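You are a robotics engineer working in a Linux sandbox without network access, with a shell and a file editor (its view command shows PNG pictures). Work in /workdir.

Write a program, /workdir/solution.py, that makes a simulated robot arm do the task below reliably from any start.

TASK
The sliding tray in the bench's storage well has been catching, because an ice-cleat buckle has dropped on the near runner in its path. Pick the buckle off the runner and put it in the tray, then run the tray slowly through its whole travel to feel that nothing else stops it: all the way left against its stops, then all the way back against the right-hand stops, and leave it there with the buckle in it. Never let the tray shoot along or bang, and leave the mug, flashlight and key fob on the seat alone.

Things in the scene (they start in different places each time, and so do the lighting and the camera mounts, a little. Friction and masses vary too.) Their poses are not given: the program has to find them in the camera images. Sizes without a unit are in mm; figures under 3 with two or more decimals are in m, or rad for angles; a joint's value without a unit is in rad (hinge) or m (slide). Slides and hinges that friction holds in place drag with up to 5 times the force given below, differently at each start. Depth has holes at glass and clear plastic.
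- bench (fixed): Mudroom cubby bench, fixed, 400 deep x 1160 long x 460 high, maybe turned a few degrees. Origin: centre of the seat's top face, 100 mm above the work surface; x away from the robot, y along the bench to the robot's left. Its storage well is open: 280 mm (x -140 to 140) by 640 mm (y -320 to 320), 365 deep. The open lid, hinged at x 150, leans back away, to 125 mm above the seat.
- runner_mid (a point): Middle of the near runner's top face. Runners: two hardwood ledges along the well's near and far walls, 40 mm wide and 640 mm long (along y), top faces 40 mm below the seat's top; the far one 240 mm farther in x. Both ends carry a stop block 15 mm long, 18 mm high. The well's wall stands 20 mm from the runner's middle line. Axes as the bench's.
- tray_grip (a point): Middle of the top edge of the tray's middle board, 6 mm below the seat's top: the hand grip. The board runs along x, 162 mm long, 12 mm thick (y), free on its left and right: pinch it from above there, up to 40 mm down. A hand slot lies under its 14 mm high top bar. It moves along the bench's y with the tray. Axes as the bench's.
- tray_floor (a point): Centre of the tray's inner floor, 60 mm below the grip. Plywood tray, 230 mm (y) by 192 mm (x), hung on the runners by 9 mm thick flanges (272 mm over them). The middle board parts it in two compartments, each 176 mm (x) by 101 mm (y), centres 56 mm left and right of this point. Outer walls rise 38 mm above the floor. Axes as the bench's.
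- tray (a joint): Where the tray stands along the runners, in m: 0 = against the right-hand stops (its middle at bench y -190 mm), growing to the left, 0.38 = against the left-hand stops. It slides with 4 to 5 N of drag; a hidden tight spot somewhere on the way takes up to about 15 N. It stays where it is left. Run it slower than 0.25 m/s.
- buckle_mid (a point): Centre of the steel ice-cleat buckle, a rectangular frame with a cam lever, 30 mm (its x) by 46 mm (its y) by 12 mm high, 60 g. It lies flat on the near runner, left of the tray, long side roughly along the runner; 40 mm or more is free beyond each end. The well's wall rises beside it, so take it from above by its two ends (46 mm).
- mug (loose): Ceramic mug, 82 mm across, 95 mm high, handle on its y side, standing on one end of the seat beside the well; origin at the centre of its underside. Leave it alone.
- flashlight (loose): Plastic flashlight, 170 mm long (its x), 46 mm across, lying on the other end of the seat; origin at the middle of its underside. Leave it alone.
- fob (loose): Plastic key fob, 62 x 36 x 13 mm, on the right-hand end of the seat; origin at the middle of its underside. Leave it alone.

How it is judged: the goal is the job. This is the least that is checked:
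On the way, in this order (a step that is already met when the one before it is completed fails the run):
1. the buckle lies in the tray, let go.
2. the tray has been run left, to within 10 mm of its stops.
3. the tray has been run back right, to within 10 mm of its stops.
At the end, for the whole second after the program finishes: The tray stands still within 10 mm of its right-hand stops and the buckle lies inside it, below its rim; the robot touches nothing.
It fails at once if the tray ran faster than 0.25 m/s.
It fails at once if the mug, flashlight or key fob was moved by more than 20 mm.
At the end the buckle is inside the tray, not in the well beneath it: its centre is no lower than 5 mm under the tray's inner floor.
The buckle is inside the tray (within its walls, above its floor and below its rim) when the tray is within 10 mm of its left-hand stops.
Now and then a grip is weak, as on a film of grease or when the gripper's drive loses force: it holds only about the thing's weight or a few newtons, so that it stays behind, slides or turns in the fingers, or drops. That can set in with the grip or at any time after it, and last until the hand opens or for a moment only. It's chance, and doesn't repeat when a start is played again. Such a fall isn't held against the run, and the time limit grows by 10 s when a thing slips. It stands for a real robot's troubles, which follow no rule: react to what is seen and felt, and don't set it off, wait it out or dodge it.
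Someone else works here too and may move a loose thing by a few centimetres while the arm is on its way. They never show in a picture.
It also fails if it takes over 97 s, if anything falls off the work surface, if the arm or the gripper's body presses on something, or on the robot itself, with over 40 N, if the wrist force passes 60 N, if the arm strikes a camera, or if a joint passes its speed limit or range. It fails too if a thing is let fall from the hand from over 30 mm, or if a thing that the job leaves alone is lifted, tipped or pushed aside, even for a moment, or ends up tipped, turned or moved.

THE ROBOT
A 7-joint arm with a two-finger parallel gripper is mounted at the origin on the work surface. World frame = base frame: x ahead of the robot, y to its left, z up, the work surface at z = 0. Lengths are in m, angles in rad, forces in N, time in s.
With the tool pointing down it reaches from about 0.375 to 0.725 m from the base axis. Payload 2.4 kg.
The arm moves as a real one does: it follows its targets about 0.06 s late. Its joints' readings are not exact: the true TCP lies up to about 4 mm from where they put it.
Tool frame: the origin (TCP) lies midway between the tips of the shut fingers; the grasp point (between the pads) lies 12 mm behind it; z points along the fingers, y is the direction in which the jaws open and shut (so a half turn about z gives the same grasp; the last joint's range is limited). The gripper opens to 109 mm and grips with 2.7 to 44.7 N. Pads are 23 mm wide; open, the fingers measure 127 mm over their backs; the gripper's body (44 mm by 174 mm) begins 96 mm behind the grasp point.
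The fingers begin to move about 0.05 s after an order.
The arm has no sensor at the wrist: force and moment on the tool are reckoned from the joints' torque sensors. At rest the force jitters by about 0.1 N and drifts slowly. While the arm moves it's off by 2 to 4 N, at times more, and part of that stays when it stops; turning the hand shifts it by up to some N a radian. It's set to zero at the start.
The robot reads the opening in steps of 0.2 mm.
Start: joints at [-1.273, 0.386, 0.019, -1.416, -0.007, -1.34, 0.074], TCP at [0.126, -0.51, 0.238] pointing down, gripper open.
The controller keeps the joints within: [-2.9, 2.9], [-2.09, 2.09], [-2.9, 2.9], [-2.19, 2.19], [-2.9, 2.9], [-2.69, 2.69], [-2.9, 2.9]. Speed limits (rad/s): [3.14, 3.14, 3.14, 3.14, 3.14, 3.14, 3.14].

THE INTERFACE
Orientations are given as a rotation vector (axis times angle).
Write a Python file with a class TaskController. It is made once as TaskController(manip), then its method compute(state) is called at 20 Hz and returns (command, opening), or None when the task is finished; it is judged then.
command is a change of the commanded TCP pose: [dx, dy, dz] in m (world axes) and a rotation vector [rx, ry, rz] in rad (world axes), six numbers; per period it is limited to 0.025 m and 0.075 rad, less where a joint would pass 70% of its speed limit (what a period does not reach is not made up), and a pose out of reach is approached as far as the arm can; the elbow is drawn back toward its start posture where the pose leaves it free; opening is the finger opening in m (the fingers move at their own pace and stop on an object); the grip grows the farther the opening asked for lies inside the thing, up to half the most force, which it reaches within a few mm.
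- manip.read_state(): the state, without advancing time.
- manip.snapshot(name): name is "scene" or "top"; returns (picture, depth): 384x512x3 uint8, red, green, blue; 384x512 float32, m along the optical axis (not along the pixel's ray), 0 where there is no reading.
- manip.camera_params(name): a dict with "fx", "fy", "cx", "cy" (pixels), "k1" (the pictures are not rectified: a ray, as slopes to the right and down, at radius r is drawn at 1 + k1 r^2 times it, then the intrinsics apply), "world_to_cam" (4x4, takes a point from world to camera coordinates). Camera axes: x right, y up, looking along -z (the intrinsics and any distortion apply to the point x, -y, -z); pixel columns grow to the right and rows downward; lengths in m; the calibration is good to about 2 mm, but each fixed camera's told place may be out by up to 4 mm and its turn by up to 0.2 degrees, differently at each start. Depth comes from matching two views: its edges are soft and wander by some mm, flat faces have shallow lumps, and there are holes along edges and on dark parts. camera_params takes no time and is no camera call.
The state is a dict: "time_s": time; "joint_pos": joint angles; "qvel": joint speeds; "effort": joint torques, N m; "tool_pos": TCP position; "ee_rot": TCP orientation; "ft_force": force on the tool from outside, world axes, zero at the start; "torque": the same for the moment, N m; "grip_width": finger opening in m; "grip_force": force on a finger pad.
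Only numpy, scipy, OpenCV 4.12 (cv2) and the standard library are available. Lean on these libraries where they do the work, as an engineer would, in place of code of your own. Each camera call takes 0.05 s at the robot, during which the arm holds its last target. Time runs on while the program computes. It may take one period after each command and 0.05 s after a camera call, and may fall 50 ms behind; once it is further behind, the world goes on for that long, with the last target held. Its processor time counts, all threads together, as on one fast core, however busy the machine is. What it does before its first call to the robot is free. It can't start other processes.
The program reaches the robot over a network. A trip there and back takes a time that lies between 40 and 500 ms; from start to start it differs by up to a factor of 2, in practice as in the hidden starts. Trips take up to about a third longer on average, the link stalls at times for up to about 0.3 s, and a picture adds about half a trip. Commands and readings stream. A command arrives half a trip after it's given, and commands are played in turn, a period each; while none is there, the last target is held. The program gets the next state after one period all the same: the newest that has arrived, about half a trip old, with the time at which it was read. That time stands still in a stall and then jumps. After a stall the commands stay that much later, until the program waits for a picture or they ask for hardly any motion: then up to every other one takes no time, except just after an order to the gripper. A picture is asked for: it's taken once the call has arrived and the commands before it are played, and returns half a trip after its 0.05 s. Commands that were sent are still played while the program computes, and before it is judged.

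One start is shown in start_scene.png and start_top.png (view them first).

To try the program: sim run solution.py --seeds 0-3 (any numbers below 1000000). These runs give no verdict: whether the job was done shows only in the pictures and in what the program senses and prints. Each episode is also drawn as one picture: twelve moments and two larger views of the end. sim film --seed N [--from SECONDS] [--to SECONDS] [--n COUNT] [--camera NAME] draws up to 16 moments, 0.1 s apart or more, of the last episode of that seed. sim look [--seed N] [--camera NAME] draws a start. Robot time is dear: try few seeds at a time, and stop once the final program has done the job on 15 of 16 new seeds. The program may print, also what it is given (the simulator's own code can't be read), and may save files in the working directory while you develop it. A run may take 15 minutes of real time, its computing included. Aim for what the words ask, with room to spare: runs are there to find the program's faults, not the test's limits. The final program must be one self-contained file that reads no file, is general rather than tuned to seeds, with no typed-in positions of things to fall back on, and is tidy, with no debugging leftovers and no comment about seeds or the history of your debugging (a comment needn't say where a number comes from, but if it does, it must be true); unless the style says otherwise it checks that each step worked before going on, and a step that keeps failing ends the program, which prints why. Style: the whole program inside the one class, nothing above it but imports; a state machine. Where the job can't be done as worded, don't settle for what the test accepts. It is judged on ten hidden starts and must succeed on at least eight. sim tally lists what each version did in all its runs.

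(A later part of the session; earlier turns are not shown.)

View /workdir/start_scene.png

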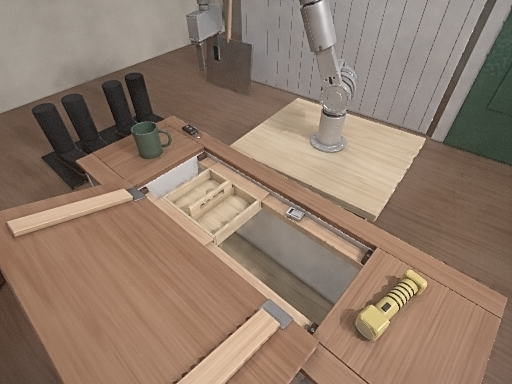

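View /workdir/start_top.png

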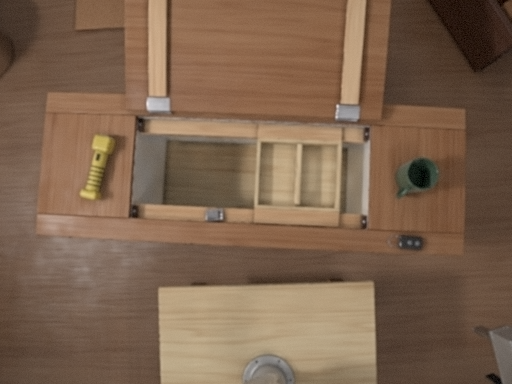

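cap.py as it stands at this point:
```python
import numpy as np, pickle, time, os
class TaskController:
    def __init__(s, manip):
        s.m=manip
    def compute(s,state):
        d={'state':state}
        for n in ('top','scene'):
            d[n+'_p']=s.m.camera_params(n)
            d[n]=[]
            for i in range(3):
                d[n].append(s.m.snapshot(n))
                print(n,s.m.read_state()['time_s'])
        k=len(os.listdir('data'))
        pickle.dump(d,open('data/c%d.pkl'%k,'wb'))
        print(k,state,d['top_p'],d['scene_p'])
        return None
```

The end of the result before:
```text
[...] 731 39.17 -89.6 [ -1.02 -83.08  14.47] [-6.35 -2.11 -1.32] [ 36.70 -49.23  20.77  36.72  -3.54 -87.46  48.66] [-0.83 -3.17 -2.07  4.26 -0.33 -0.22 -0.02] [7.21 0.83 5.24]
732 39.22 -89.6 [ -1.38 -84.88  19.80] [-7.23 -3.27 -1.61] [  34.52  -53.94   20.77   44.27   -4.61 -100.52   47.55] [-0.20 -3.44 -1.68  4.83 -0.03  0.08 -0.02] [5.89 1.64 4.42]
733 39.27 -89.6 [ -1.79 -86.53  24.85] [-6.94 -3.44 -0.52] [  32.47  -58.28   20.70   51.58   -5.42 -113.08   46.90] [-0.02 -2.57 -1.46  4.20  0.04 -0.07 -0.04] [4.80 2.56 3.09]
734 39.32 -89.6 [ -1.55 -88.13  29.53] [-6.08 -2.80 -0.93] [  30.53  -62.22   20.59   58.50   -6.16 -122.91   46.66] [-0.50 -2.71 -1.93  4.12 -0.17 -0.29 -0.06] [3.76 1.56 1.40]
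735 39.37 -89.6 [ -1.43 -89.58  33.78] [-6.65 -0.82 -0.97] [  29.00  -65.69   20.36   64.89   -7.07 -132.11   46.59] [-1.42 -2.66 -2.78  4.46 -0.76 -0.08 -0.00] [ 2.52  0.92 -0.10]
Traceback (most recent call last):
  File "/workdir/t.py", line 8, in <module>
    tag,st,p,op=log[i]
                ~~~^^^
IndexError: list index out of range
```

```bash
cd /workdir; cat > solution.py <<'E'
import cv2
import numpy as np
from scipy.optimize import least_squares
from scipy.spatial.transform import Rotation


class TaskController:
    """Puts the buckle in the tray, then runs the tray to its left stops and back to its right ones.

    A state machine: each state is a generator that yields one command per period and returns
    the name of the next state. Lengths are in m, in the bench's frame unless called world.
    """

    PERIOD = 0.05
    CAMERAS = ("top", "scene")
    MAX_TRIES = 4

    # The bench, tray and buckle
    SEAT_HEIGHT = 0.100
    WALL_X = -0.140
    RUNNER_Z = -0.040
    FLANGE_Z = -0.031
    RIM_Z = -0.028
    FLOOR_Z = -0.066
    STOP_Y = 0.190
    COMPARTMENT_Y = 0.056
    BOARD_THICKNESS = 0.012
    BUCKLE_SIZE = (0.030, 0.046, 0.012)

    # The hand
    PAD_HALF_WIDTH = 0.0115
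    FINGER_THICKNESS = 0.009

    # Fingertip heights and places
    TRAVEL_Z = 0.160
    HOVER_Z = 0.015
    CARRY_Z = -0.014
    PINCH_Z = -0.024
    PLACE_X = -0.040

    # Speeds, m/s
    FEEL_SPEED = 0.008
    TRAY_SPEED = 0.035
    CREEP_SPEED = 0.012

    def __init__(self, manip):
        self.manip = manip
        self.states = {
            "survey": self.survey,
            "approach": self.approach,
            "feel_wall": self.feel_wall,
            "aim": self.aim,
            "grasp": self.grasp,
            "carry": self.carry,
            "place": self.place,
            "find_buckle": self.find_buckle,
            "pinch": self.pinch,
            "run_tray": self.run_tray,
            "let_go": self.let_go,
            "inspect": self.inspect,
            "give_up": self.give_up,
        }
        self.steps = self.survey()
        self.tries = {}
        self.state = None
        self.fresh = False              # whether the state is newer than the one before
        self.target = None              # commanded TCP position, world
        self.target_rot = None
        self.opening = 0.109
        self.params = {}                # calibration per camera
        self.seen_bench = {}            # bench pose (x, y, z, yaw) as each camera sees it
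        self.origin = None              # bench origin in the arm's own readings, refined by touch
        self.axes = None
        self.tray_y = None
        self.buckle = None              # x, y, yaw
        self.legs = [1, -1]             # runs still to do: to the left, then to the right
        self.force_zero = np.zeros(3)

    def compute(self, state):
        self.fresh = self.state is None or state["time_s"] > self.state["time_s"]
        self.state = state
        while True:
            try:
                return next(self.steps), self.opening
            except StopIteration as finished:
                if finished.value is None:
                    return None
                self.steps = self.states[finished.value]()

    def report(self, text):
        print(f"{self.state['time_s']:5.1f} s  {text}")

    def retry(self, trouble, next_state):
        """Count a failure; the next state, or give_up once this one has come too often."""
        self.tries[trouble] = self.tries.get(trouble, 0) + 1
        if self.tries[trouble] >= self.MAX_TRIES:
            self.report(f"giving up: {trouble} ({self.MAX_TRIES} times)")
            return "give_up"
        self.report(trouble)
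        return next_state

    # ------------------------------------------------------------------ states

    def survey(self):
        """Find bench, tray and buckle while the arm is still out of the way."""
        yield from self.hold(self.PERIOD)
        self.params = {name: self.manip.camera_params(name) for name in self.CAMERAS}
        views = self.take_views(self.CAMERAS)
        rough = self.find_well(views["top"][1])
        if rough is None:
            return self.retry("the well is not in view", "survey")
        fits = {name: self.fit_bench(views[name][1], rough) for name in self.CAMERAS}
        if any(fit is None for fit in fits.values()):
            return self.retry("the depth images do not fit the bench", "survey")
        self.seen_bench = {name: fit[:4] for name, fit in fits.items()}
        x, y, _, yaw, self.tray_y = np.mean(list(fits.values()), axis=0)
        self.buckle = self.locate_buckle(views)
        if self.buckle is None:
            return self.retry("the buckle is not in view", "survey")
        self.origin = np.array([x, y, self.SEAT_HEIGHT])
        self.axes = Rotation.from_rotvec([0, 0, yaw])
        yield from self.hold(self.PERIOD)
        self.target = np.array(self.state["tool_pos"], float)
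        self.target_rot = Rotation.from_rotvec(self.state["ee_rot"])
        self.report(f"tray at y {self.tray_y:.3f}, buckle at {np.round(self.buckle, 3)}")
        return "approach"

    def approach(self):
        """Swing in above the things on the seat and dip the fingertips into the well."""
        x, y = self.WALL_X + self.PAD_HALF_WIDTH + 0.013, self.buckle[1]
        self.opening = self.BUCKLE_SIZE[1] + 0.026
        yield from self.move((x, y, self.TRAVEL_Z), 0.35, yaw=0.0, around_base=True)
        yield from self.move((x, y, self.HOVER_Z), 0.15)
        return "feel_wall"

    def feel_wall(self):
        """Touch the near wall: the cameras alone are too coarse for the room beside it."""
        x, y = self.WALL_X + self.PAD_HALF_WIDTH + 0.013, self.buckle[1]
        yield from self.move((x, y, -0.012), 0.04)
        yield from self.settle()
        if self.state["grip_force"] > 1.0:
            yield from self.rise()
            self.shift_origin(0, 0.008)
            yield from self.move((x, y, self.HOVER_Z), 0.04)
            return self.retry("the fingers came down on the seat", "feel_wall")
        touch = yield from self.feel((-1, 0, 0), 0.028)
        if touch is None:
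            yield from self.move((x, y, self.HOVER_Z), 0.04)
            return self.retry("the wall was not felt", "feel_wall")
        error = touch[0] - self.WALL_X - self.PAD_HALF_WIDTH
        self.shift_origin(0, error)
        self.report(f"wall felt {error * 1000:+.1f} mm from where it was seen")
        yield from self.move((x - 0.005, y, -0.012), 0.04)
        yield from self.rise()
        return "aim"

    def aim(self):
        """Hover over the buckle and look again, in case it has been moved."""
        x, y, yaw, width = self.plan_grasp()
        self.opening = width + 0.026
        yield from self.move((x, y, self.HOVER_Z), 0.10, yaw=yaw)
        seen = self.locate_buckle(self.take_views(["scene"]))
        if seen is None or np.hypot(*(seen - self.buckle)[:2]) > 0.005 \
                or abs(np.sin(seen[2] - self.buckle[2])) > 0.17:
            return self.retry("the buckle is not where it was", "find_buckle")
        return "grasp"

    def grasp(self):
        """Feel down to what the buckle lies on, close on it and lift it."""
        x, y, _, width = self.plan_grasp()
        ground = float(self.support_height(*self.buckle[:2]))
        yield from self.move((x, y, ground + 0.018), 0.05)
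        yield from self.move((x, y, ground + 0.007), 0.02)
        touch = yield from self.feel((0, 0, -1), 0.016)
        if touch is None:
            return self.retry("nothing was felt under the buckle", "find_buckle")
        error = touch[2] - ground
        if abs(error) < 0.006:
            self.shift_origin(2, error)
        elif self.tries.get("a finger came down on something"):
            ground = touch[2]           # the buckle leans on an edge: take it from this height
        else:
            return self.retry("a finger came down on something", "find_buckle")
        yield from self.move((x, y, ground + 0.002), 0.03)
        yield from self.settle(0.001, 0.5)
        self.opening = width - 0.010
        yield from self.wait_for_fingers()
        self.report(f"ground felt at {error * 1000:+.1f} mm, "
                    f"closed to {self.state['grip_width'] * 1000:.1f} mm")
        if self.hand_empty() or self.state["grip_force"] < 8.0:
            self.opening = width + 0.026
            yield from self.wait_for_fingers()
            return self.retry("no firm grip on the buckle", "find_buckle")
        yield from self.move((x, y, self.CARRY_Z), 0.03)
        yield from self.settle(0.003)
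        if self.hand_empty():
            return self.retry("the buckle stayed behind", "find_buckle")
        return "carry"

    def carry(self):
        """Carry it low along the runner, then over the flange: never above the open well."""
        x = self.commanded()[0]
        y = self.tray_y + self.COMPARTMENT_Y
        for point in ((x, y, self.CARRY_Z), (self.PLACE_X, y, self.CARRY_Z)):
            yield from self.move(point, 0.09, yaw=0.0, stop=self.hand_empty)
            if self.hand_empty():
                return self.retry("the buckle slipped out", "find_buckle")
        return "place"

    def place(self):
        """Set the buckle down on the tray's floor and open the fingers."""
        x, y, _ = self.commanded()
        yield from self.move((x, y, self.FLOOR_Z + 0.008), 0.04, stop=self.hand_empty)
        if not self.hand_empty():
            touch = yield from self.feel((0, 0, -1), 0.009, holding=True)
            if touch is not None:
                yield from self.move((x, y, touch[2]), 0.03)
            yield from self.settle(0.001, 0.5)
            if self.measured()[2] > self.FLOOR_Z + 0.025:
                yield from self.move((x, y, self.CARRY_Z), 0.04)
                return self.retry("the way down into the tray is blocked", "carry")
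            self.opening = self.state["grip_width"] + 0.014
            yield from self.wait_for_fingers()
        self.tries["set down"] = self.tries.get("set down", 0) + 1
        return "find_buckle"

    def find_buckle(self):
        """Rise and look where the buckle lies: on to the tray if it is inside, else pick it up."""
        yield from self.rise()
        views = self.take_views(self.CAMERAS)
        self.tray_y = self.locate_tray(views)
        seen = self.locate_buckle(views)
        if seen is None:
            side = -1 if self.commanded()[1] > 0 else 1
            yield from self.move((self.WALL_X, side * 0.2, self.TRAVEL_Z), 0.25, yaw=0.0)
            seen = self.locate_buckle(self.take_views(self.CAMERAS))
        if seen is None:
            return self.retry("the buckle is neither on the runner nor in the tray", "find_buckle")
        self.buckle = seen
        inside = self.in_tray(seen)
        self.report(f"buckle {'in' if inside else 'outside'} the tray, at {np.round(seen, 3)}")
        return "pinch" if inside else "aim"

    def pinch(self):
        """Straddle the middle board and close on it slowly, so that the tray is not jerked."""
        self.opening = 0.044
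        yield from self.move((0, self.tray_y, self.HOVER_Z), 0.10, yaw=0.0)
        yield from self.move((0, self.tray_y, self.PINCH_Z), 0.04,
                             stop=lambda: self.state["grip_force"] > 1.0)
        yield from self.settle()
        if self.measured()[2] > self.PINCH_Z + 0.005:
            return self.retry("a finger came down on the board", "find_buckle")
        self.force_zero = self.force()
        yield from self.ramp_fingers(0.002)
        if not self.board_held():
            yield from self.ramp_fingers(0.044)
            return self.retry("the board is not between the fingers", "find_buckle")
        error = self.measured()[1] - self.tray_y
        self.shift_origin(1, error)
        self.report(f"board felt {error * 1000:+.1f} mm from where it was seen")
        return "run_tray"

    def run_tray(self):
        side = self.legs[0]
        lead_at_stall = None
        furthest = -np.inf
        while True:
            along = side * self.measured()[1]
            lead = side * self.commanded()[1] - along
            load = self.force() - self.force_zero
            to_go = self.STOP_Y - along
            if along > furthest + 0.0007:
                furthest, lead_at_stall = along, lead
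            if to_go < 0.008 and lead > lead_at_stall + 0.010:
                break
            if np.linalg.norm(load) > 45 or not self.board_held():
                self.report("trouble")
                return "give_up"
            speed = self.TRAY_SPEED if to_go > 0.025 else self.CREEP_SPEED
            give = 0.0002 * (load - np.clip(load, -2, 2))
            yield self.step(self.target + self.axes.apply([give[0], side * speed, give[2]]) * self.PERIOD)
        self.report(f"stops felt at y {side * along:.4f}")
        self.legs.pop(0)
        yield from self.relax()
        return "run_tray" if self.legs else "let_go"

    def let_go(self):
        yield from self.ramp_fingers(0.044)
        yield from self.rise()
        return "inspect"

    def inspect(self):
        """Move aside and see that the tray stands at its right stops with the buckle in it."""
        yield from self.move((-0.05, 0.0, 0.06), 0.20)
        views = self.take_views(self.CAMERAS)
        self.tray_y = self.locate_tray(views)
        seen = self.locate_buckle(views)
        if seen is None or not self.in_tray(seen):
            return self.retry("the buckle is not seen in the tray", "inspect")
        if self.tray_y > -self.STOP_Y + 0.006:
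            self.legs = [-1]
            return self.retry("the tray is short of its right stops", "pinch")
        self.report(f"done: tray at y {self.tray_y:.4f}, buckle in it at {np.round(seen, 3)}")
        return None

    def give_up(self):
        """Take any load off the hand and stop."""
        if self.target is not None:
            yield from self.relax()
        return None

    # ------------------------------------------------------------------ readings

    def measured(self):
        return self.axes.inv().apply(self.state["tool_pos"] - self.origin)

    def commanded(self):
        return self.axes.inv().apply(self.target - self.origin)

    def force(self):
        return self.axes.inv().apply(self.state["ft_force"])

    def hand_empty(self):
        return self.state["grip_width"] < self.opening + 0.002

    def board_held(self):
        return abs(self.state["grip_width"] - self.BOARD_THICKNESS) < 0.004

    def shift_origin(self, axis, amount):
        self.origin = self.origin + self.axes.apply(np.eye(3)[axis] * amount)

    def plan_grasp(self):
        """Place and turn of the hand, clear of the wall, and the buckle's width in the jaws."""
        x, y, yaw = self.buckle
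        width = self.BUCKLE_SIZE[1]
        if abs(yaw) > np.pi / 4:
            yaw, width = yaw - np.sign(yaw) * np.pi / 2, self.BUCKLE_SIZE[0]
        yaw = np.clip(yaw, -0.4, 0.4)
        span = width / 2 + 0.013 + self.FINGER_THICKNESS
        reach = self.PAD_HALF_WIDTH * np.cos(yaw) + span * abs(np.sin(yaw))
        aside = max(0.0, self.WALL_X + reach + 0.003 - x)
        return x + aside, y + aside * np.tan(yaw), yaw, width

    # ------------------------------------------------------------------ motions

    def step(self, position, rotation=None):
        """The command that brings the target to this world pose."""
        rotation = self.target_rot if rotation is None else rotation
        command = np.r_[position - self.target, (rotation * self.target_rot.inv()).as_rotvec()]
        self.target, self.target_rot = position, rotation
        return command

    def hold(self, seconds):
        for _ in range(round(seconds / self.PERIOD)):
            yield np.zeros(6)

    def move(self, point, speed, yaw=None, around_base=False, stop=None):
        """Ease to a point at a mean speed, in a line or in an arc about the arm's base."""
        start, start_rot = self.target, self.target_rot
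        goal = self.origin + self.axes.apply(point)
        turn = np.zeros(3)
        if yaw is not None:
            down = self.axes * Rotation.from_euler("xz", [np.pi, yaw])
            turn = (down * start_rot.inv()).as_rotvec()
        seconds = max(np.linalg.norm(goal - start) / speed, np.linalg.norm(turn) / 0.7)
        count = int(np.ceil(seconds / self.PERIOD))
        ends = np.array([complex(*start[:2]), complex(*goal[:2])])
        for i in range(1, count + 1):
            if stop is not None and stop():
                return
            share = (1 - np.cos(np.pi * i / count)) / 2
            position = start + share * (goal - start)
            if around_base:
                on_arc = ends[0] * (ends[1] / ends[0]) ** share
                position[:2] = on_arc.real, on_arc.imag
            yield self.step(position, Rotation.from_rotvec(share * turn) * start_rot)

    def rise(self):
        x, y, z = self.commanded()
        yield from self.move((x, y, max(z, self.HOVER_Z)), 0.07)

    def settle(self, tolerance=0.0015, timeout=1.2):
        """Wait until the arm is seen at its target, or for the timeout."""
        for _ in range(round(timeout / self.PERIOD)):
            if np.linalg.norm(self.state["tool_pos"] - self.target) < tolerance:
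                return
            yield np.zeros(6)

    def relax(self):
        """Bring the target back to where the hand is, which takes the load off it."""
        yield from self.move(self.measured(), 0.04)
        yield from self.hold(0.3)

    def feel(self, direction, distance, holding=False):
        """Creep until something is touched; where that was, or None."""
        direction = np.array(direction, float)
        unloaded = self.force() @ direction
        advance = self.axes.apply(direction) * self.FEEL_SPEED * self.PERIOD
        left, patience = distance, 0.6
        while patience > 0:
            if unloaded - self.force() @ direction > (5.0 if holding else 8.0) \
                    or (not holding and self.state["grip_force"] > 1.0):
                return self.measured()
            if not self.fresh:
                yield np.zeros(6)
            elif left > 0:
                left -= self.FEEL_SPEED * self.PERIOD
                yield self.step(self.target + advance)
            else:
                patience -= self.PERIOD
                yield np.zeros(6)
        return None

    def wait_for_fingers(self, timeout=2.0):
        """Wait until the fingers have reached the opening, or have moved and come to rest."""
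        first = last = self.state["grip_width"]
        still = 0
        for _ in range(round(timeout / self.PERIOD)):
            yield np.zeros(6)
            width = self.state["grip_width"]
            if self.fresh:
                still = still + 1 if abs(width - last) < 0.0003 and abs(width - first) > 0.001 else 0
                last = width
            if still >= 3 or abs(width - self.opening) < 0.001:
                return

    def ramp_fingers(self, opening):
        """Open or close the fingers slowly."""
        start = self.state["grip_width"]
        for self.opening in np.linspace(start, opening, 2 + int(abs(opening - start) / 0.002)):
            yield np.zeros(6)
        yield from self.wait_for_fingers(1.0)

    # ------------------------------------------------------------------ vision

    def take_views(self, names):
        """Per camera: the picture and the world point of each pixel (NaN without depth)."""
        views = {}
        for name in names:
            picture, depth = self.manip.snapshot(name)
            params = self.params[name]
            rows, cols = np.indices(depth.shape)
            drawn = np.dstack([(cols - params["cx"]) / params["fx"], (rows - params["cy"]) / params["fy"]])
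            ray = drawn
            for _ in range(4):
                ray = drawn / (1 + params["k1"] * (ray[..., :1] ** 2 + ray[..., 1:] ** 2))
            depth = np.where(depth > 0, depth, np.nan)
            points = np.dstack([ray[..., 0] * depth, -ray[..., 1] * depth, -depth])
            to_world = np.linalg.inv(params["world_to_cam"])
            views[name] = picture, cv2.transform(points, to_world[:3])
        return views

    def sample(self, name, image, points, interpolation=cv2.INTER_LINEAR):
        """What a camera's image shows at a grid of world points."""
        params = self.params[name]
        local = cv2.transform(points, np.asarray(params["world_to_cam"])[:3])
        right, down = -local[..., 0] / local[..., 2], local[..., 1] / local[..., 2]
        scale = 1 + params["k1"] * (right ** 2 + down ** 2)
        cols = (params["cx"] + params["fx"] * right * scale).astype(np.float32)
        rows = (params["cy"] + params["fy"] * down * scale).astype(np.float32)
        return cv2.remap(image.astype(np.float32), cols, rows, interpolation, borderValue=np.nan)

    @staticmethod
    def yaw_matrix(pose):
        return Rotation.from_rotvec([0, 0, pose[3]]).as_matrix()

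    def to_bench(self, points, pose):
        return (points - pose[:3]) @ self.yaw_matrix(pose)

    def find_well(self, cloud):
        """Rough bench pose, from the well-sized hole in the seat's plane in the top view."""
        cell = 0.004
        x, y = np.meshgrid(np.arange(0.2, 1.0, cell), np.arange(-0.7, 0.7, cell), indexing="ij")
        plane = np.dstack([x, y, np.full_like(x, self.SEAT_HEIGHT)])
        height = self.sample("top", cloud[..., 2], plane, cv2.INTER_NEAREST)
        low = (height < self.SEAT_HEIGHT - 0.018).astype(np.uint8)
        low = cv2.morphologyEx(low, cv2.MORPH_CLOSE, np.ones((5, 5), np.uint8))
        for outline in cv2.findContours(low, cv2.RETR_LIST, cv2.CHAIN_APPROX_SIMPLE)[0]:
            (col, row), (length, width), angle = cv2.minAreaRect(outline)
            if length < width:
                length, width, angle = width, length, angle - 90
            if abs(length * cell - 0.64) < 0.04 and abs(width * cell - 0.28) < 0.04:
                yaw = -np.radians((angle + 90) % 180 - 90)
                return np.array([x[0, 0] + row * cell, y[0, 0] + col * cell, self.SEAT_HEIGHT, yaw])
        return None

    @staticmethod
    def box_distance(points, low, high):
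        """Signed distance to a box that is mirrored in x and in y."""
        x, y, z = (np.maximum(a - p, p - b) for p, a, b in
                   zip((abs(points[:, 0]), abs(points[:, 1]), points[:, 2]), low, high))
        outside = np.sqrt(np.maximum(x, 0) ** 2 + np.maximum(y, 0) ** 2 + np.maximum(z, 0) ** 2)
        return outside + np.minimum(np.maximum(np.maximum(x, y), z), 0)

    def bench_distance(self, points):
        body = self.box_distance(points, (-0.2, -0.58, -0.46), (0.2, 0.58, 0))
        well = self.box_distance(points, (-0.14, -0.32, -0.365), (0.14, 0.32, 1))
        runners = self.box_distance(points, (0.1, -0.4, -0.06), (0.16, 0.4, self.RUNNER_Z))
        return np.minimum(np.maximum(body, -well), runners)

    def tray_distance(self, points, tray_y):
        points = points - (0, tray_y, 0)
        body = self.box_distance(points, (-0.096, -0.115, -0.072), (0.096, 0.115, self.RIM_Z))
        hollows = self.box_distance(points, (-0.088, 0.006, self.FLOOR_Z), (0.088, 0.107, 1))
        board = self.box_distance(points, (-0.081, -0.006, self.FLOOR_Z), (0.081, 0.006, -0.006))
        flanges = self.box_distance(points, (0.09, -0.115, self.RUNNER_Z), (0.136, 0.115, self.FLANGE_Z))
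        return np.minimum.reduce([np.maximum(body, -hollows), board, flanges])

    def scan_tray(self, points):
        """The tray's y that best explains the points between the runners."""
        x, y, z = points.T
        points = points[(abs(x) < 0.075) & (abs(y) < 0.308) & (z > -0.08) & (z < 0)]
        points = points[::1 + len(points) // 3000]
        best = 0.0
        for offsets in (np.arange(-0.2, 0.2, 0.008), np.arange(-0.008, 0.008, 0.0005)):
            misfit = [np.minimum(abs(self.tray_distance(points, best + d)), 0.006).sum() for d in offsets]
            best += offsets[np.argmin(misfit)]
        return best

    def fit_bench(self, cloud, rough):
        """Bench pose and tray position (x, y, z, yaw, tray y) in one camera's points, or None."""
        world = cloud[np.isfinite(cloud[..., 2])]
        x, y, z = self.to_bench(world, rough).T
        world = world[(x > -0.21) & (x < 0.15) & (abs(y) < 0.36) & (z > -0.34) & (z < 0.012)]
        if len(world) < 2000:
            return None
        start = np.r_[rough, self.scan_tray(self.to_bench(world, rough))]
        world = world[::1 + len(world) // 8000]

        def misfit(guess):
            points = self.to_bench(world, guess)
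            return np.minimum(self.bench_distance(points), self.tray_distance(points, guess[4]))

        fit = least_squares(misfit, start, loss="cauchy", f_scale=0.002, x_scale=0.01, xtol=1e-4, max_nfev=25)
        return fit.x if np.mean(abs(fit.fun) < 0.004) > 0.6 else None

    def locate_tray(self, views):
        points = [self.to_bench(cloud[np.isfinite(cloud[..., 2])], self.seen_bench[name])
                  for name, (_, cloud) in views.items()]
        return self.scan_tray(np.vstack(points))

    def support_height(self, x, y):
        """Height of the near runner, flange or tray floor at a place; NaN over the open well."""
        off_board = abs(y - self.tray_y)
        return np.select(
            [(abs(x) < 0.088) & (off_board < 0.107), (x < -0.088) & (off_board < 0.115), x < -0.088],
            [self.FLOOR_Z, self.FLANGE_Z, self.RUNNER_Z], np.nan)

    def in_tray(self, buckle):
        return abs(buckle[0]) < 0.080 and abs(buckle[1] - self.tray_y) < 0.100

    def steel_evidence(self, name, view, x, y):
        """Plan view of the wooden supports: 1 for grey steel, -1 for wood, 0 where unseen."""
        picture, cloud = view
        pose = self.seen_bench[name]
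        half = self.BUCKLE_SIZE[2] / 2
        z = self.support_height(x, y) + half
        world = np.dstack([x, y, np.nan_to_num(z)]) @ self.yaw_matrix(pose).T + pose[:3]
        red, _, blue = cv2.split(picture.astype(np.float32) + 1)
        warmth = self.sample(name, (red - blue) / (red + blue), world)
        height = cv2.medianBlur(np.nan_to_num(cloud[..., 2] - pose[2], nan=-1).astype(np.float32), 3)
        height = self.sample(name, height, world, cv2.INTER_NEAREST)
        # The well's walls are grey too: leave out the rays that would end on them.
        eye = self.to_bench(np.linalg.inv(self.params[name]["world_to_cam"])[:3, 3], pose)
        lands_x = x + (x - eye[0]) * half / (eye[2] - z)
        visible = (abs(height - z) < 0.016) & (lands_x > self.WALL_X + 0.003) & (abs(y) < 0.298)
        if not visible.any():
            return np.zeros(x.shape), visible
        wood = max(np.median(warmth[visible]), 0.05)
        return np.where(visible, np.clip(1 - 2 * warmth / wood, -1, 1), 0), visible

    def locate_buckle(self, views):
        """The buckle's x, y and yaw, by matching its outline to the steel in view; or None."""
        cell, margin = 0.001, 45
        x, y = np.meshgrid(np.arange(-0.19, 0.14, cell), np.arange(-0.35, 0.35, cell), indexing="ij")
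        maps = [self.steel_evidence(name, view, x, y) for name, view in views.items()]
        steel, visible = np.sum(maps, axis=0, dtype=np.float32)
        _, _, _, (col, row) = cv2.minMaxLoc(cv2.blur(steel, (31, 31))[margin:-margin, margin:-margin])
        window = np.s_[row:row + 2 * margin + 1, col:col + 2 * margin + 1]
        dx, dy = np.mgrid[-30:31, -30:31] * cell
        matches = []
        for yaw in np.radians(np.arange(-90, 90, 2)):
            across, along = dx * np.cos(yaw) + dy * np.sin(yaw), dy * np.cos(yaw) - dx * np.sin(yaw)
            depth_inside = np.minimum(self.BUCKLE_SIZE[0] / 2 - abs(across), self.BUCKLE_SIZE[1] / 2 - abs(along))
            outline = np.clip(0.5 + depth_inside / 0.006, 0, 1).astype(np.float32)
            _, score, _, (j, i) = cv2.minMaxLoc(cv2.matchTemplate(steel[window], outline, cv2.TM_CCORR))
            in_view = (visible[window][i:i + 61, j:j + 61] * outline).sum()
            matches.append((score, in_view, i + 30, j + 30, yaw))
        score, in_view, i, j, yaw = max(matches)
        if in_view < 0.5 * outline.sum() or score < 0.35 * in_view:
            return None
        return np.array([x[window][i, j], y[window][i, j], yaw])
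E
cat > off.py <<'E'
import pickle,glob,sys,time,numpy as np,cv2
from solution import TaskController as T
np.set_printoptions(suppress=True,linewidth=200,precision=1,floatmode='fixed')
class M:
    def __init__(s,d): s.d=d; s.i=0
    def camera_params(s,n): return s.d[n+'_p']
    def snapshot(s,n): return s.d[n][s.i]
rows=[]
for k in range(6):
    m=M(pickle.load(open('data/c%d.pkl'%k,'rb'))); c=T(m)
    t=time.time(); c.compute(m.d['state']); c.compute(m.d['state']); print(k,'cpu',round(time.time()-t,2),c.origin*1000,c.tray_y)
    for m.i in range(3):
        v=c.take_views(c.CAMERAS); f=lambda b: None if b is None else b*(1000,1000,57.3)
        print('  ',f(c.locate_buckle(v)),f(c.locate_buckle({'top':v['top']})),f(c.locate_buckle({'scene':v['scene']})),[round(c.locate_tray(w)*1000,1) for w in (v,{'top':v['top']},{'scene':v['scene']})])
    x,y=np.meshgrid(np.arange(.1,-.15,-.001),np.arange(.33,-.33,-.001),indexing='ij')
    rows.append(np.hstack([c.steel_evidence(n,v[n],x,y)[0] for n in v]))
cv2.imwrite('v.png',(np.vstack(rows)*127+128).astype(np.uint8))
E
python3 off.py
```

View /workdir/v.png

```text
0 cpu 0.33 [605.7 -26.9 100.0] -0.11309431138989579
   [-121.0  184.0   12.0] [-119.0  186.0   12.0] [-123.0  182.0   10.0] [np.float64(-113.0), np.float64(-113.5), np.float64(-113.0)]
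   [-121.0  185.0   12.0] [-119.0  186.0   12.0] [-123.0  182.0   10.0] [np.float64(-113.0), np.float64(-114.0), np.float64(-112.5)]
   [-121.0  184.0   10.0] [-119.0  186.0   10.0] [-123.0  182.0   10.0] [np.float64(-113.0), np.float64(-112.5), np.float64(-113.0)]
  0.0 s  the buckle is not in view
Traceback (most recent call last):
  File "/workdir/off.py", line 11, in <module>
    t=time.time(); c.compute(m.d['state']); c.compute(m.d['state']); print(k,'cpu',round(time.time()-t,2),c.origin*1000,c.tray_y)
                                                                                                          ~~~~~~~~^~~~~
TypeError: unsupported operand type(s) for *: 'NoneType' and 'int'
```

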